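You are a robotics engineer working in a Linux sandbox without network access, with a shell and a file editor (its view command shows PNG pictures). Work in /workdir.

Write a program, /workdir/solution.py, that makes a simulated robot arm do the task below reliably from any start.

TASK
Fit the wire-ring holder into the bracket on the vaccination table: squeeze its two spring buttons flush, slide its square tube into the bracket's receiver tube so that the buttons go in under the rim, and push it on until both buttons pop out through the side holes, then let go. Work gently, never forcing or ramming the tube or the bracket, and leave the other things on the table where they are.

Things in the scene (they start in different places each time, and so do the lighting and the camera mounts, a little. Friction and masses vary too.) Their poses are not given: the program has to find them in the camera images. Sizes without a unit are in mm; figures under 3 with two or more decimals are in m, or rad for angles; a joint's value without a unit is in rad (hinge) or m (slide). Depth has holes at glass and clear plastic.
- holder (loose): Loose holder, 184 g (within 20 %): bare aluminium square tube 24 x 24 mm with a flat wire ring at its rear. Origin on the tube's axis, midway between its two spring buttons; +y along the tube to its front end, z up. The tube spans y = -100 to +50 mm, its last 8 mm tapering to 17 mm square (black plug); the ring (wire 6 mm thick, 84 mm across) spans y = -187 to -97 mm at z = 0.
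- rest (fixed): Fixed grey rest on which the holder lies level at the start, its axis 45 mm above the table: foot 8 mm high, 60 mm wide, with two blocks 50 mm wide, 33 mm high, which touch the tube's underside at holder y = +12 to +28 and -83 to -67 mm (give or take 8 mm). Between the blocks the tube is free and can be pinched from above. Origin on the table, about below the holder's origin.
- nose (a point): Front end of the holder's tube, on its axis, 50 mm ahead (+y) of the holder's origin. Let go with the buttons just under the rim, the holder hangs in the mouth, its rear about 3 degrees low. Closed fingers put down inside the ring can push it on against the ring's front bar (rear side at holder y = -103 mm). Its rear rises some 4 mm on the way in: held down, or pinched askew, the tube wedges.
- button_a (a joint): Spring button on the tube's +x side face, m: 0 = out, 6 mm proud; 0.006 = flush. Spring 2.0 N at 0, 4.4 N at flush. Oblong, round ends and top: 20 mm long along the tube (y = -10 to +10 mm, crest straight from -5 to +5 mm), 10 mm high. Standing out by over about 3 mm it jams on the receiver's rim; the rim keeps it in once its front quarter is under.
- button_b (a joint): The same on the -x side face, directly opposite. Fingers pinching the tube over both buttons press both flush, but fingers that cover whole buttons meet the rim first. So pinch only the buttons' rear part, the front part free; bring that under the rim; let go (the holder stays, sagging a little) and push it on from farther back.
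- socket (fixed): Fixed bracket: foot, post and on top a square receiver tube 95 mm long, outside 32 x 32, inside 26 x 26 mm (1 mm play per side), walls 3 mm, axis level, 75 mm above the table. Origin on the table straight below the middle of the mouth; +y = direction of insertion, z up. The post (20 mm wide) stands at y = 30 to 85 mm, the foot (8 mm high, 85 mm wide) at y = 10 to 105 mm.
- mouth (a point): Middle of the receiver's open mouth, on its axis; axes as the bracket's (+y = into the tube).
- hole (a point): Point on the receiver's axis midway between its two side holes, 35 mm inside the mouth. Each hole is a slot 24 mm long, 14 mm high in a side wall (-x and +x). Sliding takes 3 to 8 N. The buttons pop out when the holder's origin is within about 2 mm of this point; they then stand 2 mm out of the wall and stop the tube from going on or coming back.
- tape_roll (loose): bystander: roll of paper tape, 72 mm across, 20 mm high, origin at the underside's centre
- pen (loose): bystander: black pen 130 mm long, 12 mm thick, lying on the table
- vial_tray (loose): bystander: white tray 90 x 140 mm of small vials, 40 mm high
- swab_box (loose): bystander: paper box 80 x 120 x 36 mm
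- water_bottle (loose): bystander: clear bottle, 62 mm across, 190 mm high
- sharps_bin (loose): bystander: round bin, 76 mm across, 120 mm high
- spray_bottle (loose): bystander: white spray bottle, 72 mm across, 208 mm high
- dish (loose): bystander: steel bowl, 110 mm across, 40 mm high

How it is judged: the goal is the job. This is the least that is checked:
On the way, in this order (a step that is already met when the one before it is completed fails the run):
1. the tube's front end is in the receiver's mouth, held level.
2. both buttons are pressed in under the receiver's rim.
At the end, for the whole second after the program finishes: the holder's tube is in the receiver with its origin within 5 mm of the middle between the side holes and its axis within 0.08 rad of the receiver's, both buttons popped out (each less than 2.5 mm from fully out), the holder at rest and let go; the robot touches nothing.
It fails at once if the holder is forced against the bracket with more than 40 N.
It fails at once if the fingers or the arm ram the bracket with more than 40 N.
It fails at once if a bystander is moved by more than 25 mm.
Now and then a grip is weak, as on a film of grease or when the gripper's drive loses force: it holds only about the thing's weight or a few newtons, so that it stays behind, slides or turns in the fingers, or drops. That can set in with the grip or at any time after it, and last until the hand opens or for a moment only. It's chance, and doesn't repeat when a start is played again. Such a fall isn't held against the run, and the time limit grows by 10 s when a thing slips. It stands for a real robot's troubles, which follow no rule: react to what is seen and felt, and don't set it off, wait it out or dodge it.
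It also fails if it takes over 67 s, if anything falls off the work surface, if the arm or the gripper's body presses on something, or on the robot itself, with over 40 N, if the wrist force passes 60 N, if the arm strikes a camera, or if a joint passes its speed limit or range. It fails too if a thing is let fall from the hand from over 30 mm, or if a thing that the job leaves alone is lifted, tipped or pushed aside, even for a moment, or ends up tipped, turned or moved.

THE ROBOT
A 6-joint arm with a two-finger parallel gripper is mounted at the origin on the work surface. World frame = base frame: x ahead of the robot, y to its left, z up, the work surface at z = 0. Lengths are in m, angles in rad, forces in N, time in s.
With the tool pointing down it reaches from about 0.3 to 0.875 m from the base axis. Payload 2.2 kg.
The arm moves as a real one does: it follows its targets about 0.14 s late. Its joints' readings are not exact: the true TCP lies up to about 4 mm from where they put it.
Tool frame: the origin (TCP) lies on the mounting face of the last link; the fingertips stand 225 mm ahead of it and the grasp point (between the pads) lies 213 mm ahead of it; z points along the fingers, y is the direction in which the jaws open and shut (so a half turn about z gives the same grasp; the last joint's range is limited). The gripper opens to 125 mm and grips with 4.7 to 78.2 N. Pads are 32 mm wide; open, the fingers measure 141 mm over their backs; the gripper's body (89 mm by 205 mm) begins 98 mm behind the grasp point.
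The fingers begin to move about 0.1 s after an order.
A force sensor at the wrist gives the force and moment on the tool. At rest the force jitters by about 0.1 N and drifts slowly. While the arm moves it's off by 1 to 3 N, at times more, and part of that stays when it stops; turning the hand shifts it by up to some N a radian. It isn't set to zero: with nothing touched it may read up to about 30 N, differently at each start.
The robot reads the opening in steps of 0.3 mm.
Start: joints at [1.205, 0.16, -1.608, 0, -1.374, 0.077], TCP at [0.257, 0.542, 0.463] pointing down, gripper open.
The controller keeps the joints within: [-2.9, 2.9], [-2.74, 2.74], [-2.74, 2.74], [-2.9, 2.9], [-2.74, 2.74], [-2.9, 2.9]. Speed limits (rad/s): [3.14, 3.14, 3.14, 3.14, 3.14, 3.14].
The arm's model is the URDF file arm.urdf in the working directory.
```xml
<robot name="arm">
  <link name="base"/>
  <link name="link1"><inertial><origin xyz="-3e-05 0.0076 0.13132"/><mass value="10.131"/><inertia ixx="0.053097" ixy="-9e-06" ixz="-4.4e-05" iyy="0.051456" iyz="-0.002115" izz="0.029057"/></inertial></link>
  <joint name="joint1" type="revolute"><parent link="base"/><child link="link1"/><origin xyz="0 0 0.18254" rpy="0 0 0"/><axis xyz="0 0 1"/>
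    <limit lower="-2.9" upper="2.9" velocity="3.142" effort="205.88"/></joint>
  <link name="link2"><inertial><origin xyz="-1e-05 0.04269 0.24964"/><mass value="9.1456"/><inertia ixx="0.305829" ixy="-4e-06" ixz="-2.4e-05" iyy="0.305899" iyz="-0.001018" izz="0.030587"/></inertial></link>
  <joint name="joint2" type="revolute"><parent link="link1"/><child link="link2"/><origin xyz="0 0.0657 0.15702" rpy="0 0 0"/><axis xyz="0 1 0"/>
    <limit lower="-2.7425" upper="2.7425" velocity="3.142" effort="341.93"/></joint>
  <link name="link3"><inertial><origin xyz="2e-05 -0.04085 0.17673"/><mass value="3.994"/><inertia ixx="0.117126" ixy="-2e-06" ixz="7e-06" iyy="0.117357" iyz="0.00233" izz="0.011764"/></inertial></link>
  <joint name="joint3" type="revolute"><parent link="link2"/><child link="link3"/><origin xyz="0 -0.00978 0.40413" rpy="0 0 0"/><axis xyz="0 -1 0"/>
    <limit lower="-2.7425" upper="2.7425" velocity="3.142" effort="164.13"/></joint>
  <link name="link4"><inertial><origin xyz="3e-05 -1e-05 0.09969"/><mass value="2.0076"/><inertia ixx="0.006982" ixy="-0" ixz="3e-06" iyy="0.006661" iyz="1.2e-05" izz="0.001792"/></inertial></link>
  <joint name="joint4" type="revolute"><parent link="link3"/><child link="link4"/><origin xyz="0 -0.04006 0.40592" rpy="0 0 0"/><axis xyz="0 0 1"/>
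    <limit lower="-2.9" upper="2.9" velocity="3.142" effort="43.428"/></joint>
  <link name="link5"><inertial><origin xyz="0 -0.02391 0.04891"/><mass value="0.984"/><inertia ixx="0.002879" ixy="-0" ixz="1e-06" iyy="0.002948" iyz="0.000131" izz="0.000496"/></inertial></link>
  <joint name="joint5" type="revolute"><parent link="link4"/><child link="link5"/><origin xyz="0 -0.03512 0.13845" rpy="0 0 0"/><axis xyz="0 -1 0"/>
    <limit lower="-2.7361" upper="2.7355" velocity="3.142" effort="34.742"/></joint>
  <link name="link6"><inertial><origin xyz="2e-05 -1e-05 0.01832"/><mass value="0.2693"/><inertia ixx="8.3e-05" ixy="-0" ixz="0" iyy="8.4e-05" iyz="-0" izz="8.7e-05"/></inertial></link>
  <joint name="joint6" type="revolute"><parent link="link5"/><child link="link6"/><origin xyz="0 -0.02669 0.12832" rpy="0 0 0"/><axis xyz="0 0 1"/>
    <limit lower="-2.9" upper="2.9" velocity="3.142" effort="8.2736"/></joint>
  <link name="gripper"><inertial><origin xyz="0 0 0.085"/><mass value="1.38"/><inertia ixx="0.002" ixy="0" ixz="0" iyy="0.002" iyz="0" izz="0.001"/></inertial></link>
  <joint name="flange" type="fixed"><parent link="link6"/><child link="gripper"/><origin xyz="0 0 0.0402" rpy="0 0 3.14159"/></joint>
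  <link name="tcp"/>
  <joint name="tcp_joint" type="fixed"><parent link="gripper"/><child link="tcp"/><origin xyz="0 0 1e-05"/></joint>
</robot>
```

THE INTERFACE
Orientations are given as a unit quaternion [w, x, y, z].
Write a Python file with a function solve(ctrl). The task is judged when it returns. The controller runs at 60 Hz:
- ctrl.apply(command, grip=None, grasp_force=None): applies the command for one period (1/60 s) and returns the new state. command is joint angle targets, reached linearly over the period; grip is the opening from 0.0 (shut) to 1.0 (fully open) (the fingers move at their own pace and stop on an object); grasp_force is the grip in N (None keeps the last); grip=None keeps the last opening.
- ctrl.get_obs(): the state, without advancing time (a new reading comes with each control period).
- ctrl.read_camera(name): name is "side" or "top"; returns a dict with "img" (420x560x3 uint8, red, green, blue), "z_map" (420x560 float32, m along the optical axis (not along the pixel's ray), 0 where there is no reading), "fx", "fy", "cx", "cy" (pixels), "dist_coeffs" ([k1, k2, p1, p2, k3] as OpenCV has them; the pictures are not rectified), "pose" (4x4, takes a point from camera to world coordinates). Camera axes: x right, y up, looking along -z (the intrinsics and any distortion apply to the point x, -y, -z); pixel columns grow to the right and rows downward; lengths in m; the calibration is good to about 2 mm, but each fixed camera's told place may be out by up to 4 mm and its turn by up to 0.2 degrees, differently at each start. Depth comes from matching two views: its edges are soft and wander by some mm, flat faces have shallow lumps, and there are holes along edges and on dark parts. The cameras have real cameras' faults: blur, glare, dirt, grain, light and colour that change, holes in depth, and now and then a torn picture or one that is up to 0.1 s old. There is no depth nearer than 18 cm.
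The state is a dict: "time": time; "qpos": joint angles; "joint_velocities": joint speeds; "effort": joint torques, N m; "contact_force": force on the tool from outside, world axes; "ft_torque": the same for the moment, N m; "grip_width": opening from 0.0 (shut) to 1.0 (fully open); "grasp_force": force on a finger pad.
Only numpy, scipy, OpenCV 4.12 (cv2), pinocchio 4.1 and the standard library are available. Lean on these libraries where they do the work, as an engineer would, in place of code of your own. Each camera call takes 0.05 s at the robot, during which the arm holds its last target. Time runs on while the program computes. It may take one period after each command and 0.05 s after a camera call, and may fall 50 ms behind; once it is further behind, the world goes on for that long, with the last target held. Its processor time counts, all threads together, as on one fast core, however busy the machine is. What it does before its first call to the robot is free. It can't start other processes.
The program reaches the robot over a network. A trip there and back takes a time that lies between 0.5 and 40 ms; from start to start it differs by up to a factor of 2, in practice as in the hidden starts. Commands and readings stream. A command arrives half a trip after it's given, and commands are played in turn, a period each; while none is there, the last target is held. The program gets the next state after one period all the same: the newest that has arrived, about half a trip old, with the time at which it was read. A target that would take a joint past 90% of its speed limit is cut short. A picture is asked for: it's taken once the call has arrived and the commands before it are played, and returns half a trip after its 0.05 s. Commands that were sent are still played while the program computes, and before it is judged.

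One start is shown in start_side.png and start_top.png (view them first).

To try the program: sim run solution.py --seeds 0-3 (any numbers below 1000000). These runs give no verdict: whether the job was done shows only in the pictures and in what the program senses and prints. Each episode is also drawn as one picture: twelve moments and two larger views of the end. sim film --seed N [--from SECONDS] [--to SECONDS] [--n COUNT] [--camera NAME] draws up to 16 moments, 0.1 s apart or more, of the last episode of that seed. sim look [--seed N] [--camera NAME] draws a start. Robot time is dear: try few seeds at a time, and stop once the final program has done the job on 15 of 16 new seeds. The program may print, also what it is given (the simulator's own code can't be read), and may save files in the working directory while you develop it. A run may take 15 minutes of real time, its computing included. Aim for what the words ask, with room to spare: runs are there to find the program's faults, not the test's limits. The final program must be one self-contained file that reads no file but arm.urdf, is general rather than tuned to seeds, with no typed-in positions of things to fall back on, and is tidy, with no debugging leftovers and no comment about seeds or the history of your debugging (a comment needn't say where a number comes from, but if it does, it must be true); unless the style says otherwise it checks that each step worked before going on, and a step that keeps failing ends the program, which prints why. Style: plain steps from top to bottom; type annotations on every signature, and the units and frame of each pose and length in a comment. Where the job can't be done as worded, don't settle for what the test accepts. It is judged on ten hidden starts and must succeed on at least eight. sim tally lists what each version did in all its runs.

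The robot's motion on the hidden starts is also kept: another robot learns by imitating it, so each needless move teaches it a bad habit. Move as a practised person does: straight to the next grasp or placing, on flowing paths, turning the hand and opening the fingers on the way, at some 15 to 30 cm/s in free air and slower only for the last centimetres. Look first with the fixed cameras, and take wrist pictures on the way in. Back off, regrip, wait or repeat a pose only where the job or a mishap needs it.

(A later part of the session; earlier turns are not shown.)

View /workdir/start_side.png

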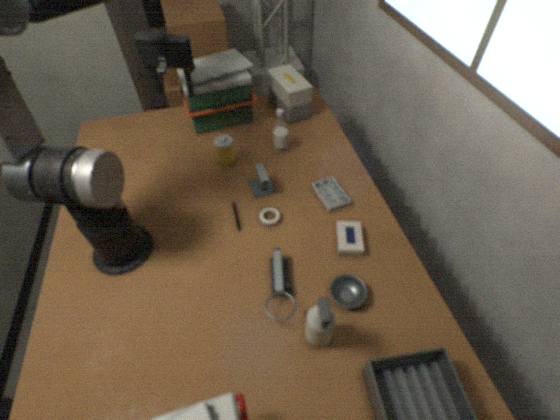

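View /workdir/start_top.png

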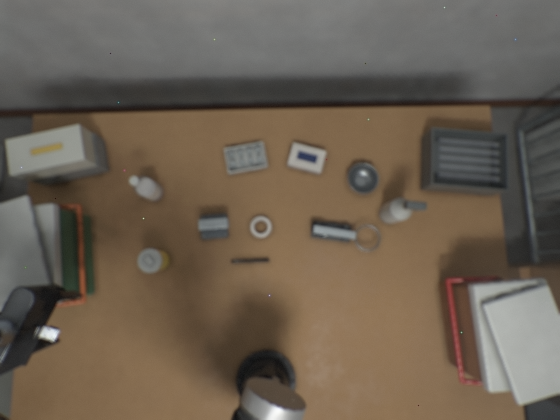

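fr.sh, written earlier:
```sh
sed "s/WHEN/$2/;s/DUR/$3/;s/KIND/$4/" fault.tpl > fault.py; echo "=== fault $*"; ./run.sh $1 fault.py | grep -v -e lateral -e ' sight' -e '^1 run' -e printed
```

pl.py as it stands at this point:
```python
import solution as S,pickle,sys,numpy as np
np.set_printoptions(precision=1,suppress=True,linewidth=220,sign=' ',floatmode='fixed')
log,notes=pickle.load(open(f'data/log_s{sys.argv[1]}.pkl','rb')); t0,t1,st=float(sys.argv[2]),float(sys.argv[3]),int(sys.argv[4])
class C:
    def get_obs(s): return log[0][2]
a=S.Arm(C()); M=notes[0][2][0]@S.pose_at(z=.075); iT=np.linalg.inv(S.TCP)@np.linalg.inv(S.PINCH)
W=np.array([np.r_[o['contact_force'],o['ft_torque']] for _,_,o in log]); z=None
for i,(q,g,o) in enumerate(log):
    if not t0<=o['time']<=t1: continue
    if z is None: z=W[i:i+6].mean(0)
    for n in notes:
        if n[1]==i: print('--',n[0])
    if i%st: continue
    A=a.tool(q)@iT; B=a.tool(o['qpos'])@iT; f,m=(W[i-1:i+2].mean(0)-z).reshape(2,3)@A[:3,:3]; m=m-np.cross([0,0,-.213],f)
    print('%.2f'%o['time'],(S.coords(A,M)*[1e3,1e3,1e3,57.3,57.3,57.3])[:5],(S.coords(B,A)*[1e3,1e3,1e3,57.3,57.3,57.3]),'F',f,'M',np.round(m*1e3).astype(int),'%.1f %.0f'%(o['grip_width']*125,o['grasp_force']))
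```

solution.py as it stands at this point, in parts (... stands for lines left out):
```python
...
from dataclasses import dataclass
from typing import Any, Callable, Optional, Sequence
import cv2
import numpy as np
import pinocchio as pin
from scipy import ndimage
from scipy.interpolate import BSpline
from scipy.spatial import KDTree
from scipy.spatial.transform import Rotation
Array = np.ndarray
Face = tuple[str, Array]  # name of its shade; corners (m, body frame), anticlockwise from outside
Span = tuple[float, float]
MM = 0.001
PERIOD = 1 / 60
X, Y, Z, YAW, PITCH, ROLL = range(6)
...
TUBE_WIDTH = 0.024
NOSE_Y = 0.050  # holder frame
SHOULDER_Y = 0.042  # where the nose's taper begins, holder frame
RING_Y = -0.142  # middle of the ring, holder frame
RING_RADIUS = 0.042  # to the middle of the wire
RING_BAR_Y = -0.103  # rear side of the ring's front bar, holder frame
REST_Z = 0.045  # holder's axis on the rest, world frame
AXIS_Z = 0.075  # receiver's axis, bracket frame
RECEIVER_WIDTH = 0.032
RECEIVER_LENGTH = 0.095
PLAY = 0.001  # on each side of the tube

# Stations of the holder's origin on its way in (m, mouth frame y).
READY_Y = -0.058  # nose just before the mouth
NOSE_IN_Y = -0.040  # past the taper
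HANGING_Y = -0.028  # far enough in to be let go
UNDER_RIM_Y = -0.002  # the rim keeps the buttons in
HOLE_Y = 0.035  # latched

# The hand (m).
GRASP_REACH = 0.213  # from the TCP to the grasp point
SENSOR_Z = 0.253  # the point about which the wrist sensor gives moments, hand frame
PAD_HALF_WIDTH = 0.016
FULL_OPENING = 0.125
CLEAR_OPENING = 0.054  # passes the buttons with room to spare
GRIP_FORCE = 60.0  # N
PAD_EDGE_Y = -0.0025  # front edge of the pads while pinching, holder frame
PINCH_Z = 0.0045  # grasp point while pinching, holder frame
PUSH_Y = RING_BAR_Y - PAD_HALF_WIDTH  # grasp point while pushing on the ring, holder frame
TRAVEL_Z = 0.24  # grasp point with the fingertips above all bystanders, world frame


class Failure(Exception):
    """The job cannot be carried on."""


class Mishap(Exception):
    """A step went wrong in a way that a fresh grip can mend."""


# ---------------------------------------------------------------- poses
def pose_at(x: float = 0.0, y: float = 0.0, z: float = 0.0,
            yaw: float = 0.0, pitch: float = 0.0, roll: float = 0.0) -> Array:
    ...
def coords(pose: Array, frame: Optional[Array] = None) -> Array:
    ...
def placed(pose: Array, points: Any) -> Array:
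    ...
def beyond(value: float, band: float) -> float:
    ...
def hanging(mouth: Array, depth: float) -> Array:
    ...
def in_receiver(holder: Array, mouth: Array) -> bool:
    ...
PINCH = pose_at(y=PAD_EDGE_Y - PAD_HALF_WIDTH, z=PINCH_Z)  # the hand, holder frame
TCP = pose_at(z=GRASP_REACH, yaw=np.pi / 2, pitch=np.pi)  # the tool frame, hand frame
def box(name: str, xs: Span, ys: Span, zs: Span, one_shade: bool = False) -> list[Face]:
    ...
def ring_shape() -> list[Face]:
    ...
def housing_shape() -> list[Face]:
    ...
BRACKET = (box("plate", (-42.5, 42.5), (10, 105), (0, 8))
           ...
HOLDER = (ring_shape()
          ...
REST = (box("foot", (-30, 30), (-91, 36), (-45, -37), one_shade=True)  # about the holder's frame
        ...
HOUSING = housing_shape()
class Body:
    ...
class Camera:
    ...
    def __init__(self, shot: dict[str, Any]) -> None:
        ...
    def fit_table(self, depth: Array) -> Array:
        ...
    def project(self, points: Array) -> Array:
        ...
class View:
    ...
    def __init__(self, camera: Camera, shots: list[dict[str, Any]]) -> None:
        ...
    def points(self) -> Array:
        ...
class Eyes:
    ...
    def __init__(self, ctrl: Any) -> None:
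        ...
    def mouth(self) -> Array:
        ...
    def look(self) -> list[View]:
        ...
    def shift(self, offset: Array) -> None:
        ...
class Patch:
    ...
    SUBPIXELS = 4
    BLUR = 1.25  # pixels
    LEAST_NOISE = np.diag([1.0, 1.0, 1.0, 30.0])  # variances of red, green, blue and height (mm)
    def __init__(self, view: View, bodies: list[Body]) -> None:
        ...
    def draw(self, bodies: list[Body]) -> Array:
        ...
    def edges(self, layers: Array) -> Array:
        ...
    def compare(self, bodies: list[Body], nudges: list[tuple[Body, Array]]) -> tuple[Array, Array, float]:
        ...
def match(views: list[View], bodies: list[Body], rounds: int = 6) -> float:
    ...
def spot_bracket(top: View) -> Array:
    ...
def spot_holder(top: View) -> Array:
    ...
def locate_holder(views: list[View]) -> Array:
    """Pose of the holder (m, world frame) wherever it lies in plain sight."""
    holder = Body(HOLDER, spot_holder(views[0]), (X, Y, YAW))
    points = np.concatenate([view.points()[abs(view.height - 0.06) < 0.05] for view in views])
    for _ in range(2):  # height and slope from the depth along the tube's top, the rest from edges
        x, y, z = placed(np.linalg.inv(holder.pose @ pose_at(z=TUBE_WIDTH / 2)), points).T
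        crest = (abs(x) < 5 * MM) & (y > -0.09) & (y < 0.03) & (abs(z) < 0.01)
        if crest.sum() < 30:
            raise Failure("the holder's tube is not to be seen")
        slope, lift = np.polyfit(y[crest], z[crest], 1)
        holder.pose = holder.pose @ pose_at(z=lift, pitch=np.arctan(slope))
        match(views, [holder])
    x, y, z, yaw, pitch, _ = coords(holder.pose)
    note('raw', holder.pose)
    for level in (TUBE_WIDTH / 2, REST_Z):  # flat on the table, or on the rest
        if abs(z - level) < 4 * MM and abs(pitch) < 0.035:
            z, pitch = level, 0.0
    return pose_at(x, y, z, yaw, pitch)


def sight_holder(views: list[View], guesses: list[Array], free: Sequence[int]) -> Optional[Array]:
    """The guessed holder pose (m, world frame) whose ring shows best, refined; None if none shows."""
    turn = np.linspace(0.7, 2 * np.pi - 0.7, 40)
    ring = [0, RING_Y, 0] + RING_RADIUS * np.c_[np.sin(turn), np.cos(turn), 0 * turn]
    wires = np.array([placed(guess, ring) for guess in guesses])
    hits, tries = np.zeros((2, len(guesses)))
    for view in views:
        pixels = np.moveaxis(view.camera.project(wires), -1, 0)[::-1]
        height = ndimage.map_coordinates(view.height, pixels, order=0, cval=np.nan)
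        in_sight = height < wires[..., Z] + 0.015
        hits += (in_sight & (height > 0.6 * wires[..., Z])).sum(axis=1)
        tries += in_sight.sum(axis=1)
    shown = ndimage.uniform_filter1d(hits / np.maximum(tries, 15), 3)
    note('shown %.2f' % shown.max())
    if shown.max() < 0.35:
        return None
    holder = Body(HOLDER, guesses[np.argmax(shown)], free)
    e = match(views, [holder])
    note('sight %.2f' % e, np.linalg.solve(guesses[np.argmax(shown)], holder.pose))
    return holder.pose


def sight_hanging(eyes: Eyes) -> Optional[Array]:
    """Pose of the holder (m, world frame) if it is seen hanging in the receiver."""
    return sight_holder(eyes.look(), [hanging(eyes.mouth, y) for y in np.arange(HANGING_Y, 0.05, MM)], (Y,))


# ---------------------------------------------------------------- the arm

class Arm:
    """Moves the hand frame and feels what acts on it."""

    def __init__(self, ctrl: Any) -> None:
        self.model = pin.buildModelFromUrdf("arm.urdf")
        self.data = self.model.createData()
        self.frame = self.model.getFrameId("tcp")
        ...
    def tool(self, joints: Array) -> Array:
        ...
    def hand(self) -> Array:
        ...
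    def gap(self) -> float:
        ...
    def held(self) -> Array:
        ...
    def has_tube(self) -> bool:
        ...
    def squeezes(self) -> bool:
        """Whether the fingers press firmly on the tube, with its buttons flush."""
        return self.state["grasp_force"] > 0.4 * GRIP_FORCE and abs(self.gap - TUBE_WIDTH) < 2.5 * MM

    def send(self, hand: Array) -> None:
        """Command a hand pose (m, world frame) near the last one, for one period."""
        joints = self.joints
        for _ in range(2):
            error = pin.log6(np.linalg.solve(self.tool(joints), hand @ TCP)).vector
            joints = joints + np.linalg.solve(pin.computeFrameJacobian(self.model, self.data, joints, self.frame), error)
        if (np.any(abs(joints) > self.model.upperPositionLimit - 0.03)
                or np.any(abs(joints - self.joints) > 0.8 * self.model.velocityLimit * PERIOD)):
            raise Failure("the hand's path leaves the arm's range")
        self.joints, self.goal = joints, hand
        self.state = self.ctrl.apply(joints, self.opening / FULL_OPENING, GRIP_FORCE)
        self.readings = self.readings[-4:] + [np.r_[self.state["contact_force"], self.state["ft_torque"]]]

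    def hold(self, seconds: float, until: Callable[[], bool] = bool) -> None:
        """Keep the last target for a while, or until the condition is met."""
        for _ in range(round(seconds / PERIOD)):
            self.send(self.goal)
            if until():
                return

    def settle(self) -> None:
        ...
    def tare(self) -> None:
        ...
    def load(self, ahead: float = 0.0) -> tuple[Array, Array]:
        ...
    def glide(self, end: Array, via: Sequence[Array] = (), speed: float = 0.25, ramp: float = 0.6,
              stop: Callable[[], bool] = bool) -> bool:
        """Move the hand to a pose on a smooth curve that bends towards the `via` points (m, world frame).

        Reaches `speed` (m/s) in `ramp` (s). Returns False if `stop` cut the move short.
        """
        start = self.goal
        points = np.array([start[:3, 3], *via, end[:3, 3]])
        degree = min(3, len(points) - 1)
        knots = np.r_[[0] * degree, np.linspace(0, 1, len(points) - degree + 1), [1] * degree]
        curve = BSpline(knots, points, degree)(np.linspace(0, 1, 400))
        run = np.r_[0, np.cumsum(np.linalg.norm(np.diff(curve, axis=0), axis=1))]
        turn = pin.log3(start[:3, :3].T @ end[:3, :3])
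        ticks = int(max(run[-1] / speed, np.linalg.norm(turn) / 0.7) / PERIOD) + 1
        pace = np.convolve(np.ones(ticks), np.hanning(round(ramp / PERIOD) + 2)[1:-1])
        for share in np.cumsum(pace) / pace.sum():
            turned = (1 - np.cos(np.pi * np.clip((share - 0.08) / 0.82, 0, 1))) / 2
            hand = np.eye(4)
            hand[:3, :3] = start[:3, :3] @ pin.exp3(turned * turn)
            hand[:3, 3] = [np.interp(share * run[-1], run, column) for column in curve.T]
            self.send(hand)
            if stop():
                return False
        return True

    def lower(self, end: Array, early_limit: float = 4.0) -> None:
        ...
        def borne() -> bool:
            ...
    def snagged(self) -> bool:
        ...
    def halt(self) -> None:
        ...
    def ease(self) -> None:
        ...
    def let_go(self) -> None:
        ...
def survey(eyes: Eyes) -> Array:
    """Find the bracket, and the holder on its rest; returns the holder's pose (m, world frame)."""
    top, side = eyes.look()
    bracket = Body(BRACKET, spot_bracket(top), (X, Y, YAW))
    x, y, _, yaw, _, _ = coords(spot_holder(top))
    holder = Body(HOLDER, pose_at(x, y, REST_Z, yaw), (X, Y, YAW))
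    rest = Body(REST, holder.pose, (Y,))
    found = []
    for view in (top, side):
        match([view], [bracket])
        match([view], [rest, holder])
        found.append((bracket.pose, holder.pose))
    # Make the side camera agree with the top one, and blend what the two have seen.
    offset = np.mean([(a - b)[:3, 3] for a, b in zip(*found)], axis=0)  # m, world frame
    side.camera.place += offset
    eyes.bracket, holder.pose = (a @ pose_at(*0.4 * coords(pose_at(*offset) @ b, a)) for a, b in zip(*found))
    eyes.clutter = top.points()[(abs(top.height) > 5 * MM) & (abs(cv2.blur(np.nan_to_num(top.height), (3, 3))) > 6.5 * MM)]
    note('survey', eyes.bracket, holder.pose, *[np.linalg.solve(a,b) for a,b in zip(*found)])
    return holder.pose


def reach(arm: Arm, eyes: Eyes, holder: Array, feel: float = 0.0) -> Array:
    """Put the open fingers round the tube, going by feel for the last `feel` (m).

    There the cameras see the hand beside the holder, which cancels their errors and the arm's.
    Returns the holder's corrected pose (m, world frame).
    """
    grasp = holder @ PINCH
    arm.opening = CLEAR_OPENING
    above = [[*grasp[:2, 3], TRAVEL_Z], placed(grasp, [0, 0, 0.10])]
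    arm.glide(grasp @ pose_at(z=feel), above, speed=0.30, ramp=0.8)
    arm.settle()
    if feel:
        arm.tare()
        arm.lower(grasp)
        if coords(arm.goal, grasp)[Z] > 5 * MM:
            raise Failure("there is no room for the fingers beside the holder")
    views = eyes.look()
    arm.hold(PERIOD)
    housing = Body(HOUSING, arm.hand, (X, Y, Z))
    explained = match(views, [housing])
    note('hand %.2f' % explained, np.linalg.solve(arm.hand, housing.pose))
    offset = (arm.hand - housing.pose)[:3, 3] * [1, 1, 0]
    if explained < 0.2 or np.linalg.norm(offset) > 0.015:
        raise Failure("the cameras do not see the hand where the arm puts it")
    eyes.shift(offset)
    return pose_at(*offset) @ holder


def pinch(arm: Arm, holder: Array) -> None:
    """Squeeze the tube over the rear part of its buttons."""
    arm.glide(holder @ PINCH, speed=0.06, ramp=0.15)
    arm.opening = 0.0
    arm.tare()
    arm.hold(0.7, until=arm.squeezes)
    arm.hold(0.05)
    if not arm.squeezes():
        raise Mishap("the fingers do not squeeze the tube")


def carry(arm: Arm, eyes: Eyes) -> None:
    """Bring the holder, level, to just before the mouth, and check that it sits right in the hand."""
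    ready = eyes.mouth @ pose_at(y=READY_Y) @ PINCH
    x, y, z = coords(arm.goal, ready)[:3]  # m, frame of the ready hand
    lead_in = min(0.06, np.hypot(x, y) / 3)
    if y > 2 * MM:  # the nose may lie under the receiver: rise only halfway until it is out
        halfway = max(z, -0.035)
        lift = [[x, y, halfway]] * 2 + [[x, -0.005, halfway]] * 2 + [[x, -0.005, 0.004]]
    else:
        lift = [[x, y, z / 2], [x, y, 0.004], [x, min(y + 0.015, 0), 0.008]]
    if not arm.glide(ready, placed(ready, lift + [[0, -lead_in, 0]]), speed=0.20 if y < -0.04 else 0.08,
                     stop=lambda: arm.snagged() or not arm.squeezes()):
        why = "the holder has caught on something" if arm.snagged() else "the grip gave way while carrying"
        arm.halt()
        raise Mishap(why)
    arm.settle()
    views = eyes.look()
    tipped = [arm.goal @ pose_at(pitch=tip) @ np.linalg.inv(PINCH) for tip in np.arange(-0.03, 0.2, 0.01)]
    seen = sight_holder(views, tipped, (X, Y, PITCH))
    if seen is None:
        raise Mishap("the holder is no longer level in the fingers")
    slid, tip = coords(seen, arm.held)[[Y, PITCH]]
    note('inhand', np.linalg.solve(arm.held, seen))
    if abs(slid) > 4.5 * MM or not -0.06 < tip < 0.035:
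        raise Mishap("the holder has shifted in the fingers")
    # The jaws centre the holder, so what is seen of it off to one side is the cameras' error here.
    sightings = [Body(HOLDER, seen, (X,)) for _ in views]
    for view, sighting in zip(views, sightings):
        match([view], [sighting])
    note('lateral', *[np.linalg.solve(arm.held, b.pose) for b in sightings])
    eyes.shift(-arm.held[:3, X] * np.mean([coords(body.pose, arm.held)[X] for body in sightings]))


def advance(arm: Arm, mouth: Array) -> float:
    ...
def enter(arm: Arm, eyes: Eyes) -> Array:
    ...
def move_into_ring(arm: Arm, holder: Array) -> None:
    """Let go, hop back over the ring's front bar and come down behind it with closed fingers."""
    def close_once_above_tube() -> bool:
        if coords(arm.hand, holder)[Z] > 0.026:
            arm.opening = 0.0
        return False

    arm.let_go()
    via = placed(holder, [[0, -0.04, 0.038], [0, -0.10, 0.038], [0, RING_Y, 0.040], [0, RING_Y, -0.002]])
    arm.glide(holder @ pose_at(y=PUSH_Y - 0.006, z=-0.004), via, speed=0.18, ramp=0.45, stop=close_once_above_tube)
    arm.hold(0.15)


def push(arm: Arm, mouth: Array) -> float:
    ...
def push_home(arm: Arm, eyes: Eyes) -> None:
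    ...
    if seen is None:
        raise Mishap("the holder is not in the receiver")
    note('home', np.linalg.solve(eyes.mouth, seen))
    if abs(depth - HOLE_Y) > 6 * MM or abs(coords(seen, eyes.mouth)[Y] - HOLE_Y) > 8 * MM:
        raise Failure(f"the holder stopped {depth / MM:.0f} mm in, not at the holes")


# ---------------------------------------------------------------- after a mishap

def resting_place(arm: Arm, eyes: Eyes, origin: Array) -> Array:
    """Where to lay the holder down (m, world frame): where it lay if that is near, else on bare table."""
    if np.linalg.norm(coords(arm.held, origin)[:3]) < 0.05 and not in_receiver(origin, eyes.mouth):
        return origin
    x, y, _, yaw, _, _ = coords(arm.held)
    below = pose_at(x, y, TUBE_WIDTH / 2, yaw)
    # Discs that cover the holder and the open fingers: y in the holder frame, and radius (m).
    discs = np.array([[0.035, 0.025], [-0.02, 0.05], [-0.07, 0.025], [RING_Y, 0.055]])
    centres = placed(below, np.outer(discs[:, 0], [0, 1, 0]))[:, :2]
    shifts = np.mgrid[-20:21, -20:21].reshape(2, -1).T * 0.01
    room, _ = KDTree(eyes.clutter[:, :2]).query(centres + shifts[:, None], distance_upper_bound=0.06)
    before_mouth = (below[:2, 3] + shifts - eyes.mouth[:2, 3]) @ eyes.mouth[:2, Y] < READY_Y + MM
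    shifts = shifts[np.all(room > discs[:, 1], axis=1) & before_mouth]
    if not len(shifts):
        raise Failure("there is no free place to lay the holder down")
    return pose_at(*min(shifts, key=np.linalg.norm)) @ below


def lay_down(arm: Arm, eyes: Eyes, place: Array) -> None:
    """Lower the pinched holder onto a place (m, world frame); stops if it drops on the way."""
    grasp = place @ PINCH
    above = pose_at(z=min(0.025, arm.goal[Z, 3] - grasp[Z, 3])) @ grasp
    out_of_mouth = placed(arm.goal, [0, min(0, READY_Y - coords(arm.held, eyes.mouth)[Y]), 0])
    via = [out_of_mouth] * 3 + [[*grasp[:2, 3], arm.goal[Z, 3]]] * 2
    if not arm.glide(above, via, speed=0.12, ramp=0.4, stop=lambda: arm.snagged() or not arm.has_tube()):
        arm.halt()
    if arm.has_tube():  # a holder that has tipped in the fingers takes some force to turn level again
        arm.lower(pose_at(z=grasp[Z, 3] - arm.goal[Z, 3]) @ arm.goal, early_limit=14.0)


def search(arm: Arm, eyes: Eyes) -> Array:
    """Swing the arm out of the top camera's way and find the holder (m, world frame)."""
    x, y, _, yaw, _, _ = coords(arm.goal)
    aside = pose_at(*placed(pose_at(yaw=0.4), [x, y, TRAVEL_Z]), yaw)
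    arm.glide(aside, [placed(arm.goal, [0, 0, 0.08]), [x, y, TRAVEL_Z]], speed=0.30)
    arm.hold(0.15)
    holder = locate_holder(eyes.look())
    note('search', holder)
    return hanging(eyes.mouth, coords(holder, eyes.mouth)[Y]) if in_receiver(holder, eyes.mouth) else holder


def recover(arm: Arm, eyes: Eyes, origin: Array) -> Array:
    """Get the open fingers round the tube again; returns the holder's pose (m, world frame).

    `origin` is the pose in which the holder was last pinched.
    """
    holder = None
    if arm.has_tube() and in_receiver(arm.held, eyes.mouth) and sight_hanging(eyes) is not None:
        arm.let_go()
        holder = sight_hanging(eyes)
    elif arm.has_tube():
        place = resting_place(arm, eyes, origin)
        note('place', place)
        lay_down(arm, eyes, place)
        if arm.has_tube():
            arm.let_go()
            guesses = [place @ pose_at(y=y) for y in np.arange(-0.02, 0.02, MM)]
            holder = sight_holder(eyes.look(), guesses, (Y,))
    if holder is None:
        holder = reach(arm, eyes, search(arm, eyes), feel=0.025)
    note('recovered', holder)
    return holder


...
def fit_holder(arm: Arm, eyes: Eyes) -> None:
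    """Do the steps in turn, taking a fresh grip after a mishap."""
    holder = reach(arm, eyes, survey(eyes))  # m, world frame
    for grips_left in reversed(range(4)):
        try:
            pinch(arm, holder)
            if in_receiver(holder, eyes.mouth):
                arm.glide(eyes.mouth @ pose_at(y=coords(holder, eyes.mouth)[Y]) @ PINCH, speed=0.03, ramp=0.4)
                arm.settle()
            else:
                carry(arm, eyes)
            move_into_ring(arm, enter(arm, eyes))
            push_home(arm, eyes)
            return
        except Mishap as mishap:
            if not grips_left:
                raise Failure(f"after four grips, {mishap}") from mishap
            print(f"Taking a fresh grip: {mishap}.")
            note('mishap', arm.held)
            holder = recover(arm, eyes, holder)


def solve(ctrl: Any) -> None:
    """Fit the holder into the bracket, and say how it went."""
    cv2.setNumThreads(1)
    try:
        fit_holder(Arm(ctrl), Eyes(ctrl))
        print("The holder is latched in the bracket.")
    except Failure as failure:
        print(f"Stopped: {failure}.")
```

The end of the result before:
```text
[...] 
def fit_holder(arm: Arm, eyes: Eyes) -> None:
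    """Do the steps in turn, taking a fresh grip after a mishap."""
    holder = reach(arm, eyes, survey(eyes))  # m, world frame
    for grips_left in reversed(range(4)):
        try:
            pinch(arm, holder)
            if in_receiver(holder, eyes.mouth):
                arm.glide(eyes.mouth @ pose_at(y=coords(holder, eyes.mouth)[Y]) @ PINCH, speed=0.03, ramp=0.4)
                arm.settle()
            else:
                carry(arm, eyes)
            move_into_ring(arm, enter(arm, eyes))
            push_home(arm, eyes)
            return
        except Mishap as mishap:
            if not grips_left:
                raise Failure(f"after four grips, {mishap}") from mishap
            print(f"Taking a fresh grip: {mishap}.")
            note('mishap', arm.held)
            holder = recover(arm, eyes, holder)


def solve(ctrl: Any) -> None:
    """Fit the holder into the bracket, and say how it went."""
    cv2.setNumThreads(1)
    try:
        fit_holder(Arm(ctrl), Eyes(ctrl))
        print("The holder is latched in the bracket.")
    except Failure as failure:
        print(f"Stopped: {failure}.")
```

```bash
cd /workdir; python3 - <<'E'
import re
s=open('solution.py').read()
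def rep(a,b):
    global s
    assert s.count(a)==1,a
    s=s.replace(a,b)
def repf(name,nxt,b):
    global s
    i=s.index(name); j=s.index(nxt,i); s=s[:i]+b+s[j:]
s=''.join(l for l in s.splitlines(True) if 'note(' not in l)
rep("    e = match(views, [holder])","    match(views, [holder])")
rep("0.4 * GRIP_FORCE","0.75 * GRIP_FORCE")
s=s.replace("bool] = bool)","bool] = never)")
rep("class Arm:",'''def never() -> bool:
    """The condition of a move or wait that nothing cuts short."""
    return False


class Arm:''')
rep('''            joints = joints + np.linalg.solve(pin.computeFrameJacobian(self.model, self.data, joints, self.frame), error)
''','''            jacobian = pin.computeFrameJacobian(self.model, self.data, joints, self.frame)
            joints = joints + np.linalg.solve(jacobian, error)
''')
rep('''    eyes.clutter = top.points()[(abs(top.height) > 5 * MM) & (abs(cv2.blur(np.nan_to_num(top.height), (3, 3))) > 6.5 * MM)]
''','''    smooth = cv2.blur(np.nan_to_num(top.height), (3, 3))
    eyes.clutter = top.points()[(abs(top.height) > 5 * MM) & (abs(smooth) > 6.5 * MM)]
''')
rep("match([view], [bracket])","match([view], [bracket], rounds=10)")
rep("match([view], [rest, holder])","match([view], [rest, holder], rounds=10)")
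rep("HOLE_Y = 0.035  # latched","CLICK_Y = 0.023  # the buttons are over the holes' near edge\nLATCHED_Y = 0.037  # the buttons are out and meet the holes' far edge")
rep('''    """Bring the holder, level, to just before the mouth, and check that it sits right in the hand."""
    ready = eyes.mouth @ pose_at(y=READY_Y) @ PINCH
''','''    """Lift the holder and bring it, level, to just before the mouth."""
    ready = eyes.mouth @ pose_at(y=READY_Y) @ PINCH  # the hand (m, world frame)
''')
rep('''    arm.settle()
    views = eyes.look()
    tipped''','''    arm.settle()


def aim(arm: Arm, eyes: Eyes) -> None:
    """Check that the holder still sits right in the hand, and correct the mouth's place by it."""
    views = eyes.look()
    tipped''')
rep("                carry(arm, eyes)\n            move_into_ring(arm, enter(arm, eyes))\n            push_home(arm, eyes)\n",
    "                carry(arm, eyes)\n                aim(arm, eyes)\n            entered = enter(arm, eyes)  # m, world frame\n            move_into_ring(arm, entered)\n            push_home(arm, eyes)\n")
rep("            if in_receiver(holder, eyes.mouth):\n","            if in_receiver(holder, eyes.mouth):  # it only has to be levelled\n")
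rep("reversed(range(4))","reversed(range(MOST_GRIPS))"); rep("after four grips","after {MOST_GRIPS} grips")
rep("GRIP_FORCE = 60.0  # N\n","")
rep("\n\nclass Failure","\nGRIP_FORCE = 60.0  # N\nMOST_GRIPS = 6\n\n\nclass Failure")
rep("    slid, tip = coords(seen, arm.held)[[Y, PITCH]]","    slid, tip = coords(seen, arm.held)[[Y, PITCH]]  # m, rad")
rep("    grasp = holder @ PINCH\n","    grasp = holder @ PINCH  # the hand (m, world frame)\n")
rep('"""Squeeze the tube over the rear part of its buttons."""','"""Squeeze the holder at this pose (m, world frame) over the rear part of its buttons."""')
rep('''come down behind it with closed fingers."""''','''come down behind it with closed fingers.

    `holder` is its pose in the mouth (m, world frame).
    """''')
repf("def push(","# ---------------------------------------------------------------- after",'''def push(arm: Arm, mouth: Array) -> tuple[float, bool]:
    """Push on the ring's front bar, rising with it, until the holder stops.

    Returns how far the holder's origin has come (m, mouth frame y), and whether the buttons clicked.
    """
    arm.tare()
    speed, dragged, clicked = 0.0, False, False
    for _ in range(round(6.0 / PERIOD)):
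        depth = coords(arm.hand, mouth)[Y] - PUSH_Y
        force, _ = arm.load()
        # As the buttons spring into the holes they pull the holder away from the fingers.
        dragged = dragged or -force[Y] > 2.0
        clicked = clicked or (dragged and depth > CLICK_Y and -force[Y] < 1.0)
        if -force[Y] > (3.0 if clicked else 15.0) or np.linalg.norm(force) > 22.0 or depth > LATCHED_Y + 8 * MM:
            break
        pace = np.interp(depth, [0.020, 0.030], [0.030, 0.014])  # m/s
        speed = min(speed + 0.15 * PERIOD, pace * np.clip((20 - np.linalg.norm(force)) / 14, 0, 1))
        rise = 0.12 * speed + 0.25 * MM * beyond(force[Z], 1.5)  # m/s
        arm.send(arm.goal @ pose_at(*PERIOD * np.array([1.0 * MM * beyond(force[X], 1.0), speed, rise])))
    arm.ease()
    return float(coords(arm.goal, mouth)[Y] - PUSH_Y), clicked


def push_home(arm: Arm, eyes: Eyes) -> None:
    """Push until the buttons stop the tube at the holes, lift the hand away, and check by eye."""
    depth, clicked = push(arm, eyes.mouth)  # m, mouth frame y
    if UNDER_RIM_Y < depth < LATCHED_Y - 5 * MM:
        print("The tube has wedged: easing off and pushing again.")
        arm.glide(arm.goal @ pose_at(y=-0.006), speed=0.04, ramp=0.2)
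        arm.settle()
        depth, clicked = push(arm, eyes.mouth)
    arm.glide(arm.goal @ pose_at(y=-0.015, z=0.07), [placed(arm.goal, [0, -0.02, 0])], speed=0.15, ramp=0.5)
    arm.settle()
    if depth <= UNDER_RIM_Y:
        raise Mishap("the buttons have come out from under the rim")
    seen = sight_hanging(eyes)
    if seen is None:
        raise Mishap("the holder is not in the receiver")
    seen_depth = coords(seen, eyes.mouth)[Y]
    measured = f"{depth / MM:.0f} mm in by feel, {seen_depth / MM:.0f} mm by eye"
    if abs(depth - LATCHED_Y) > 5 * MM or abs(seen_depth - LATCHED_Y) > 8 * MM:
        raise Failure(f"the holder is not at the holes ({measured})")
    print(f"The holder is home ({measured}); the buttons' click was {'felt' if clicked else 'not felt'}.")


''')
repf("def resting_place(","    x, y, _, yaw",'''def bare_place(arm: Arm, eyes: Eyes) -> Array:
    """The nearest pose (m, world frame) in which the pinched holder can lie on bare table."""
''')
repf("def lay_down(","def search(",'''def lay_down(arm: Arm, eyes: Eyes, origin: Array) -> Array:
    """Lower the pinched holder onto bare table, or where it lay before; stops if it drops on the way.

    `origin` is that earlier pose; returns the pose aimed at (both m, world frame).
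    """
    places = [bare_place(arm, eyes)]
    if not in_receiver(origin, eyes.mouth):
        just_lifted = np.linalg.norm((arm.held - origin)[:2, 3]) < 0.04 and not arm.snagged()
        lay_flat = abs(coords(origin)[PITCH]) < 0.001
        if lay_flat:
            places.insert(0 if just_lifted else 1, origin)
    for place in places:  # the second is tried if the way to the first is blocked
        grasp = place @ PINCH
        above = pose_at(z=min(0.025, arm.goal[Z, 3] - grasp[Z, 3])) @ grasp
        out_of_mouth = placed(arm.goal, [0, min(0, READY_Y - coords(arm.held, eyes.mouth)[Y]), 0])
        via = [out_of_mouth] * (0 if place is origin else 3) + [[*grasp[:2, 3], arm.goal[Z, 3]]] * 2
        if arm.glide(above, via, speed=0.12, ramp=0.4, stop=lambda: arm.snagged() or not arm.has_tube()):
            break
        arm.halt()
        if not arm.has_tube():
            return place
        arm.hold(0.3)
    # A holder that has tipped in the fingers takes some force to turn level again.
    arm.lower(pose_at(z=grasp[Z, 3] - arm.goal[Z, 3]) @ arm.goal, early_limit=14.0)
    return place


''')
rep('''        place = resting_place(arm, eyes, origin)
        lay_down(arm, eyes, place)
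''','''        place = lay_down(arm, eyes, origin)
''')
rep('''        just_lifted = np.linalg.norm((arm.held - origin)[:2, 3]) < 0.04 and not arm.snagged()
        lay_flat = abs(coords(origin)[PITCH]) < 0.001
        if lay_flat:
            places.insert(0 if just_lifted else 1, origin)
''','''        just_lifted = np.linalg.norm(coords(arm.held, origin)[:3]) < 0.055
        places.insert(0 if just_lifted else 1, origin)
''')
rep('''        print("The holder is latched in the bracket.")
''','')
open('solution.py','w').write(s)
E
awk 'length>120' solution.py; grep -n "note\|HOLE_Y" solution.py; wc -l solution.py
cat > t5.py <<'E'
import solution as S,pickle,glob,numpy as np
m=S.match; L=[]
def mm(v,b,rounds=6):
    e=m(v,b,rounds); L.append(round(e,2)); return e
S.match=mm
class C:
    def read_camera(s,n): return s.P.pop(0)
for f in sorted(glob.glob('data/pic_s*_0.pkl')):
    c=C(); c.P=[p for _,_,p in pickle.load(open(f,'rb'))]; e=S.Eyes(c); L.clear(); H=S.survey(e); print(f[9:-6],L,'margin %.2f'%abs(L[0]-L[1]),np.round(S.coords(e.bracket)[3]*57.3),np.round(S.coords(H)[3]*57.3))
E
OMP_NUM_THREADS=1 python3 t5.py; bash fr.sh 33 0.5 1.0 grease; bash fr.sh 34 1.0 99 weak
```

```text
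900 solution.py
s0 [0.84, 0.77, 0.84, 0.85, 0.87, 0.77] margin 0.07 -20.0 6.0
s10 [0.82, 0.74, 0.83, 0.93, 0.85, 0.79] margin 0.08 -15.0 13.0
s11 [0.85, 0.71, 0.85, 0.77, 0.85, 0.78] margin 0.14 -19.0 -15.0
s12 [0.91, 0.87, 0.93, 0.9, 0.83, 0.87] margin 0.04 -13.0 -15.0
s13 [0.81, 0.74, 0.83, 0.81, 0.8, 0.65] margin 0.07 -10.0 -17.0
s14 [0.9, 0.87, 0.92, 0.86, 0.78, 0.75] margin 0.03 15.0 6.0
s15 [0.91, 0.88, 0.91, 0.91, 0.76, 0.84] margin 0.03 -18.0 -4.0
s16 [0.83, 0.73, 0.84, 0.81, 0.88, 0.7] margin 0.10 -5.0 -0.0
s17 [0.89, 0.82, 0.89, 0.86, 0.85, 0.75] margin 0.07 -6.0 5.0
s1 [0.85, 0.74, 0.86, 0.91, 0.77, 0.84] margin 0.11 18.0 -3.0
s20 [0.85, 0.78, 0.86, 0.8, 0.81, 0.81] margin 0.07 1.0 19.0
s21 [0.81, 0.75, 0.85, 0.9, 0.64, 0.58] margin 0.06 -17.0 -14.0
s22 [0.84, 0.77, 0.86, 0.82, 0.87, 0.86] margin 0.07 6.0 11.0
s23 [0.94, 0.92, 0.94, 0.95, 0.86, 0.82] margin 0.02 -15.0 -12.0
s24 [0.89, 0.87, 0.89, 0.88, 0.77, 0.71] margin 0.02 0.0 -17.0
s25 [0.84, 0.78, 0.85, 0.83, 0.7, 0.85] margin 0.06 -5.0 15.0
s26 [0.87, 0.8, 0.87, 0.88, 0.86, 0.76] margin 0.07 8.0 -14.0
s27 [0.88, 0.81, 0.89, 0.86, 0.81, 0.79] margin 0.07 -7.0 -14.0
s28 [0.9, 0.87, 0.9, 0.89, 0.85, 0.82] margin 0.03 -19.0 21.0
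s2 [0.83, 0.76, 0.83, 0.76, 0.59, 0.63] margin 0.07 -16.0 -20.0
s30 [0.89, 0.81, 0.89, 0.88, 0.8, 0.73] margin 0.08 4.0 -14.0
s31 [0.78, 0.67, 0.78, 0.7, 0.77, 0.63] margin 0.11 -1.0 -9.0
s32 [0.92, 0.9, 0.93, 0.89, 0.66, 0.57] margin 0.02 -7.0 7.0
s33 [0.9, 0.87, 0.9, 0.9, 0.86, 0.87] margin 0.03 -10.0 -1.0
s3 [0.87, 0.81, 0.88, 0.89, 0.86, 0.86] margin 0.06 3.0 -13.0
s4 [0.91, 0.86, 0.91, 0.9, 0.65, 0.69] margin 0.05 -17.0 -13.0
s5 [0.89, 0.82, 0.89, 0.87, 0.75, 0.64] margin 0.07 -8.0 -20.0
s6 [0.78, 0.7, 0.78, 0.8, 0.87, 0.78] margin 0.08 -5.0 -4.0
s7 [0.85, 0.82, 0.91, 0.91, 0.82, 0.83] margin 0.03 -11.0 12.0
=== fault 33 0.5 1.0 grease
seed 33: ran (34.5 s, 0.96 s of it while the program computed)
  peaks (forces smoothed over 0.04 s; joint_speed as a share of its limit): {'wrist_N': 25.35, 'joint_speed': 0.34}
    Taking a fresh grip: the grip gave way while carrying.
    The holder is home (38 mm in by feel, 40 mm by eye); the buttons' click was felt.
    tag 0.39844 t 32.3
=== fault 34 1.0 99 weak
seed 34: ran (29.22 s, 0.91 s of it while the program computed)
  peaks (forces smoothed over 0.04 s; joint_speed as a share of its limit): {'wrist_N': 14.94, 'joint_speed': 0.38}
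    Taking a fresh grip: the grip gave way while carrying.
    Taking a fresh grip: the buttons are not under the rim.
    The holder is home (40 mm in by feel, 41 mm by eye); the buttons' click was felt.
    tag 0.37766 t 26.9
```

```bash
cd /workdir; cat > t6.py <<'E'
from solution import *
import pickle,glob
class C:
    def read_camera(s,n): return s.P.pop(0)
R=[]
for f in sorted(glob.glob('data/pic_s*_0.pkl')):
    c=C(); c.P=[p for _,_,p in pickle.load(open(f,'rb'))]; V=Eyes(c).look(); B=spot_bracket(V[0]); r=[]
    for v,n in zip(V,(2,4)):
        e=[match([v],[Body(BRACKET,p,(X,Y))],n) for p in (B,B@pose_at(y=.095,yaw=np.pi))]; r.append(np.log((1-e[1])/(1-e[0])))
    R.append(r)
print(np.round(np.array(R).T,2)); print(np.sort(np.sum(R,1)).round(2))
E
OMP_NUM_THREADS=1 python3 t6.py
sed -i 's/M=notes\[0\]\[2\]\[0\]@S.pose_at(z=.075)/P=[p for _,_,p in pickle.load(open(f"data\/pic_s{sys.argv[1]}_0.pkl","rb"))]; C.read_camera=lambda s,n:P.pop(0); e=S.Eyes(C()); S.survey(e); M=e.mouth/; s/-.213/-.253/' pl.py; python3 pl.py 34 6 20 12 | cut -c1-36,66-; echo; python3 pl.py 33 6.4 10.5 6 | cut -c1-36,66-
```

```text
[[0.34 0.36 0.65 0.42 0.36 0.32 0.22 0.48 0.46 0.56 0.41 0.24 0.36 0.22
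  0.22 0.34 0.42 0.45 0.27 0.38 0.52 0.42 0.36 0.34 0.25 0.37 0.42 0.43
  0.29 0.28]
 [0.62 0.64 0.68 0.62 0.28 0.58 0.36 1.24 0.46 0.58 0.61 0.24 0.66 0.51
  0.36 0.45 0.85 0.66 0.55 0.17 0.66 0.63 0.23 0.65 0.53 0.45 0.17 0.33
  0.92 0.67]]
[0.48 0.55 0.58 0.59 0.59 0.59 0.64 0.72 0.77 0.78 0.79 0.82 0.82 0.9
 0.92 0.94 0.96 0.99 1.01 1.02 1.02 1.04 1.05 1.1  1.14 1.18 1.21 1.27
 1.33 1.72]
6.03 [  -6.9 -257.3    5.8    9.9   6  -0.2  -0.3] F [-0.4 -0.7  0.2] M [97 -9 -7] 23.9 62
6.22 [  -2.8 -266.6    8.6   10.1   .2  0.2] F [-0.2  7.5 -1.8] M [-1026   -40    11] 23.9 5
6.42 [  -3.6 -270.7    8.6   10.1   .0 -0.0] F [ 0.4  1.8 -2.0] M [-256   65   -3] 23.9 5
6.62 [  -7.4 -290.2    6.0   10.8   .1 -0.4] F [-0.1  2.4 -1.7] M [-336    9    6] 23.9 5
6.83 [  -7.8 -292.0   -4.8   10.9   .0 -0.0] F [-0.6  0.8 -1.6] M [-111  -64   -4] 23.9 5
7.03 [  -7.8 -292.0   -6.0   10.9   .0 -0.0] F [ 0.1  1.6 -1.8] M [-233   31    2] 23.9 5
7.22 [  -7.8 -292.0   -9.9   10.9   .0 -0.1] F [-0.5  1.5 -1.6] M [-213  -90   -4] 23.9 5
7.42 [  -7.8 -292.0  -13.9   10.9   .0 -0.0] F [-0.3  1.6 -1.3] M [-218  -49   -3] 23.9 5
7.62 [  -7.8 -292.0  -17.8   10.9   .0 -0.0] F [-0.3  1.5 -1.3] M [-195  -54   -7] 23.9 5
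7.83 [  -7.8 -292.0  -21.8   10.9   .0 -0.0] F [-0.6  1.5 -1.5] M [-195 -120   -8] 23.9 5
8.03 [  -7.8 -292.0  -25.7   10.9   .0 -0.0] F [-0.2  1.7 -1.1] M [-220  -12   -2] 23.9 5
8.22 [  -7.8 -292.0  -29.6   10.9   .0 -0.0] F [-0.6  1.9 -0.1] M [-202 -108   -3] 23.9 5
8.43 [  -7.8 -292.0  -30.0   10.9   .0 -0.0] F [-0.8  3.2  5.0] M [-232   12  -12] 23.9 5
8.62 [  -7.8 -292.0  -30.0   10.9   .0 -0.0] F [-1.4  3.4  6.1] M [-204   19   -8] 23.9 5
8.82 [  -7.8 -292.0  -30.0   10.9   .0 -0.0] F [-1.2  3.5  6.2] M [-221   67   -5] 23.9 61
9.38 [  -7.8 -292.0  -30.0   10.9   .0 -0.0] F [-0.3  1.3  0.4] M [-187  -43    2] 53.9 0
9.58 [  -8.4 -288.7  -30.0   10.9   .0  0.0] F [-0.3  1.0  1.2] M [-122  -59   -7] 53.9 0
9.78 [  -8.4 -288.7  -30.0   10.9   .0  0.0] F [ 0.2  1.2  0.1] M [-146    9   10] 35.0 1
9.98 [  -8.4 -288.7  -29.8   10.9   .0  0.0] F [ 0.1  1.4 -1.2] M [-199   -9   21] 23.9 61
10.18 [  -8.4 -288.7  -20.1   10.9  0.0  0.0] F [ 0.2  2.2 -2.9] M [-316   34   -2] 23.9 46
10.38 [  -8.2 -277.0    5.1   10.7  .2   0.1   0.2] F [-0.7  1.4 -2.6] M [-260  -92    2] 23.9 46
10.58 [  -6.7 -237.5    5.3    9.0  .2  -0.3  -0.5] F [ 0.3  0.2  0.1] M [ 61  21  14] 23.9 46
10.78 [  -4.8 -197.9    3.8    6.1  .1  -0.1  -0.2] F [-0.5  1.6 -1.5] M [-214  -87   16] 23.9 46
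10.98 [  -2.9 -158.3    2.3    3.0  .2  -0.0  -0.1] F [-0.6  1.0 -1.2] M [-56 -92  44] 23.9 46
11.18 [  -1.4 -118.8    1.0    0.7  .6  -0.0  -0.1] F [-0.8  1.3 -1.4] M [-118 -146   68] 23.9 46
11.38 [ -0.7 -81.2   0.2  -0.0   0.00.0  -0.1] F [-0.5  2.0 -1.6] M [-274  -76   73] 23.9 46
11.58 [ -0.6 -60.4   0.0  -0.0   0.00.0  -0.2] F [-0.9  2.5 -1.7] M [-293 -163   81] 23.9 46
11.78 [ -0.6 -57.8  -0.0  -0.0   0.00.1] F [-0.6  1.9 -2.2] M [-181 -104   81] 23.9 46
11.98 [ -0.6 -57.8   0.0  -0.0   0.00.0] F [-0.5  1.1 -1.8] M [-58 -80  78] 23.9 46
12.55 [ -1.1 -56.9  -0.0  -0.0   0.00.0] F [-0.6  1.2 -1.7] M [ -71 -100   82] 23.9 46
12.75 [ -1.5 -53.0  -0.0  -0.0   0.00.0] F [-1.2  1.2 -1.8] M [ -84 -260   82] 23.9 46
12.95 [ -1.6 -49.0  -0.0  -0.0   0.00.0] F [-0.4  1.2 -1.9] M [-89 -57  86] 23.9 46
13.15 [ -1.7 -45.0  -0.0  -0.0   0.00.0] F [-0.9  1.4 -1.9] M [-117 -184   78] 23.9 46
13.35 [ -1.7 -41.0  -0.0  -0.0   0.00.0] F [-0.9  1.2 -1.6] M [ -72 -161   90] 23.9 46
13.55 [ -1.7 -35.5  -0.0  -0.0   0.00.0] F [-0.4  1.1 -1.7] M [-76 -38  83] 23.9 46
13.75 [ -1.7 -26.7  -0.0  -0.0   0.00.0] F [-0.8  1.0 -2.1] M [-68 -67 110] 23.9 46
13.95 [ -1.7 -17.7  -0.0  -0.0   0.00.0] F [-1.3  1.2 -1.8] M [-133 -100  121] 23.9 46
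14.15 [-1.8 -8.7 -0.0 -0.0  0.0] [-0F [-1.8  1.0 -1.9] M [-134 -135  146] 23.9 46
14.35 [ -1.8 -10.5  -0.0  -0.0   0.00.1] F [ -0.7 -13.9  -0.6] M [-108 -135  -28] 23.9 47
15.28 [ -1.8 -13.9  -0.0  -0.0  -0.00.1] F [-0.8  0.8  0.0] M [ -83 -154   88] 28.2 0
15.83 [ -1.8 -10.1  -1.0  -0.0   3.40.2] F [-0.3  1.1  0.5] M [-129  -15   69] 53.9 0
16.03 [-1.8 -9.1 -1.6 -0.0  3.6] [ 0F [-0.9  1.1  0.0] M [-173 -163   89] 53.6 0
16.23 [-1.8 -9.1 -1.6 -0.0  3.6] [-0F [-2.5 -0.6  2.3] M [-213  -53  146] 23.9 60
16.43 [-1.8 -9.1 -0.9 -0.0  2.9] [-0F [-2.5 -1.8  2.4] M [-232 -122  138] 23.9 60
16.63 [-1.8 -9.1 -0.1 -0.0 -0.0] [-0F [-2.2  0.0  3.8] M [-75 -73 157] 23.9 60
16.83 [-1.8 -9.1 -0.0 -0.0  0.0] [ 0F [-0.6  0.8  1.2] M [-38 -91 107] 23.9 60
17.03 [-1.8 -9.1 -0.0 -0.0 -0.0] [-0F [-0.3  1.8 -0.1] M [-22 -77  75] 23.9 60
17.23 [-1.8 -7.2 -0.0 -0.0  0.0] [-0F [-0.1  1.1 -1.0] M [-49 -47  71] 23.9 60
17.43 [-1.8 -2.3 -0.0 -0.0  0.0] [-0F [-1.1  0.8 -1.0] M [ -69 -142   87] 23.9 60
17.63 [-1.9  0.4 -0.0 -0.0  0.0] [-0F [-1.9  0.7 -1.0] M [ -86 -180   95] 23.9 60
17.83 [-2.1  2.8 -0.0 -0.0  0.0] [-0F [-1.9  0.8 -1.6] M [ -86 -177   95] 23.9 60
18.03 [-2.2  5.2 -0.0 -0.0  0.0] [-0F [-1.6  0.9 -2.1] M [ -93 -124   98] 23.9 60
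18.23 [-2.3  7.6 -0.1 -0.0  0.0] [-0F [-1.2  0.6 -1.6] M [-98 -62  93] 23.9 60
18.79 [-2.3  5.3 -0.1 -0.0 -0.0] [-0F [-2.2 -2.5 -0.9] M [ -64 -122  113] 23.9 61
18.99 [-2.3  5.3 -0.1 -0.0 -0.0] [ 2F [ 0.5  1.6  0.9] M [-178   75   82] 42.8 0
19.19 [-2.3  1.9  5.1 -0.0  0.0] [ 2F [-0.2  1.7 -0.1] M [-181  -49   80] 53.9 0
19.39 [ -2.3 -19.5  24.7  -0.0  -0.00.1   0.1] F [-1.0  2.7 -0.6] M [-388 -203   72] 53.9 0
19.59 [ -2.3 -53.6  33.4  -0.0   0.00.2] F [-0.2  1.8  1.6] M [-204  -39   76] 53.9 0
19.79 [ -2.3 -89.1  33.7  -0.0   0.00.3] F [ 0.8  1.6  1.2] M [-174  224   77] 17.4 0
19.99 [  -2.3 -114.1   13.6   -0.0  0.0 -0.3] F [-0.6  0.8  1.4] M [-79 -30  74] 0.3 0

6.43 [  26.6 -239.9    4.8    6.7   2  -0.0  -0.3] F [ 0.1  0.0 -0.2] M [ 4  8  1] 24.2 5
6.53 [  22.3 -220.6    4.2    5.6   6  -0.1  -0.2] F [ 0.8 -1.7 -1.6] M [-436   47   18] 24.5 5
6.63 [  18.3 -201.3    3.5    4.4   8  -0.2  -0.1] F [ 1.6 -5.6 -2.7] M [-70 184  14] 25.7 5
6.73 [  20.2 -207.0    4.8    4.7   .1 -0.2] F [ 3.6 -4.6 -2.9] M [-297  262  100] 26.0 5
6.83 [  24.0 -222.4    6.5    5.6   .1 -0.5] F [ 5.5  6.1 -1.1] M [-1122  -204   850] 24.5 58
6.93 [  22.4 -222.4    6.5    5.6   .0 -0.3] F [ 1.1 -2.7 -0.5] M [ 418  154  102] 23.6 59
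7.03 [  16.0 -222.5    6.5    5.6   .1 -0.2] F [ 2.3  1.2 -0.8] M [ 137  190  247] 23.9 59
7.13 [   5.1 -222.7    6.5    5.6   .0 -0.4] F [ 6.1 -0.3 -1.8] M [-24 -21 676] 23.9 59
7.23 [  -6.8 -222.8    6.5    5.6   .2 -0.9] F [12.5 -3.1 -2.9] M [ -41 -162 1363] 24.2 61
7.33 [  16.8 -223.7    9.2    6.4   .2 -0.5] F [15.1 -7.7 -4.4] M [ -39 -897 1811] 24.5 62
7.43 [  16.8 -223.7    9.2    6.4   .1 -0.5] F [ 9.0 -0.2 -1.7] M [  64 -211 1101] 24.2 60
7.53 [  16.8 -223.7    9.2    6.4   .1 -0.3] F [ 4.8  3.8 -0.6] M [-18  50 664] 24.2 59
7.63 [  16.8 -223.7    9.2    6.4   .1 -0.2] F [ 4.0  3.0 -0.2] M [  70   26  585] 24.2 58
7.73 [  16.9 -224.1    9.2    6.4   .1 -0.1] F [ 3.8  3.3  0.1] M [  29   19  570] 23.9 58
7.83 [  17.9 -227.7    9.2    6.4   .1 -0.1] F [ 3.8  3.5  0.0] M [-12   6 586] 23.9 59
7.93 [  20.3 -236.3    9.2    6.4   .1 -0.1] F [ 3.3  6.2  0.7] M [-68 -14 602] 24.2 59
8.03 [  23.4 -247.4    9.2    6.6   .1 -0.2] F [ 3.9  8.8  0.2] M [ 65 -69 782] 24.2 59
8.13 [  25.5 -254.2    9.2    7.0   .4 -0.4] F [  5.6  16.5   1.7] M [  67   -5 1182] 23.9 60
8.23 [  22.2 -234.8    9.5    6.9   .6  0.0] F [  8.3  25.1   3.9] M [  602   442  1319] 23.9 60
8.33 [  22.2 -234.8    9.5    6.9   .1 -0.2] F [ 7.4  1.1 -2.1] M [  -1 -113  831] 23.9 60
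8.43 [  22.2 -234.8    9.5    6.9   .1 -0.1] F [ 3.8  4.8  2.3] M [-444  -71  539] 23.9 59
8.53 [  22.2 -234.8    9.5    6.9   .0 -0.1] F [ 3.5  5.4  3.9] M [-356  -94  535] 23.9 59
8.63 [  22.2 -234.8    8.2    6.9   .0 -0.1] F [ 3.6  4.7  4.0] M [-298  -64  512] 23.9 59
8.73 [  22.2 -234.8    6.2    6.9   .0 -0.1] F [ 3.8  4.5  4.4] M [-300  -76  535] 23.9 59
8.83 [  22.2 -234.8    4.2    6.9   .0 -0.2] F [ 3.5  6.3  5.7] M [-474 -175  580] 23.9 60
8.93 [  22.2 -234.8    2.2    6.9   .0 -0.2] F [ 4.0  6.9  6.7] M [-662 -246  657] 23.6 60
9.03 [  22.2 -234.8    0.2    6.9   .0 -0.3] F [ 4.1  7.0  7.4] M [-671 -291  705] 23.6 60
9.13 [  22.2 -234.8   -1.8    6.9   .0 -0.3] F [ 4.3  8.2  8.6] M [-756 -250  754] 23.6 60
9.23 [  22.2 -234.8   -3.7    6.9   .0 -0.3] F [ 4.0  8.6  8.1] M [-841 -309  758] 23.6 60
9.33 [  22.2 -234.8   -5.7    6.9   .0 -0.3] F [ 4.2  8.5  7.8] M [-830 -263  762] 23.6 60
9.43 [  22.2 -234.8   -7.7    6.9   .0 -0.3] F [ 4.4  7.9  7.8] M [-755 -199  764] 23.6 60
9.53 [  22.2 -234.8   -9.7    6.9   .0 -0.3] F [ 4.2  7.9  7.5] M [-811 -227  762] 23.6 60
9.63 [  22.2 -234.8  -11.7    6.9   .0 -0.3] F [ 4.4  7.9  7.4] M [-904 -170  735] 23.6 60
9.73 [  22.2 -234.8  -13.7    6.9   .0 -0.3] F [ 3.8  7.0  6.9] M [-824 -276  709] 23.6 60
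9.83 [  22.2 -234.8  -15.7    6.9   .1 -0.3] F [ 3.7  6.1  7.7] M [-845 -247  630] 23.6 60
9.93 [  22.2 -234.8  -17.7    6.9   .1 -0.3] F [  3.4   6.5  13.7] M [-861   29  327] 23.6 60
10.03 [  22.0 -234.8  -11.3    6.9  0.0 -0.3] F [  2.7   8.3  19.6] M [-831  205  109] 23.6 60
10.13 [  22.0 -234.8  -11.3    6.9  0.0 -0.4] F [  4.5   6.4  11.2] M [-744  164  184] 23.6 60
10.23 [  22.0 -234.8  -11.3    6.9  0.2 -0.2] F [ 3.2  0.4  2.5] M [-521   67  283] 23.6 60
10.33 [  22.0 -234.8  -11.3    6.9  0.2 -0.1] F [ 3.2  0.2  2.7] M [-552   59  247] 23.6 60
10.43 [  22.0 -234.8  -11.3    6.9  0.2 -0.1] F [ 3.6  0.1  3.1] M [-573   72  251] 23.6 60
```

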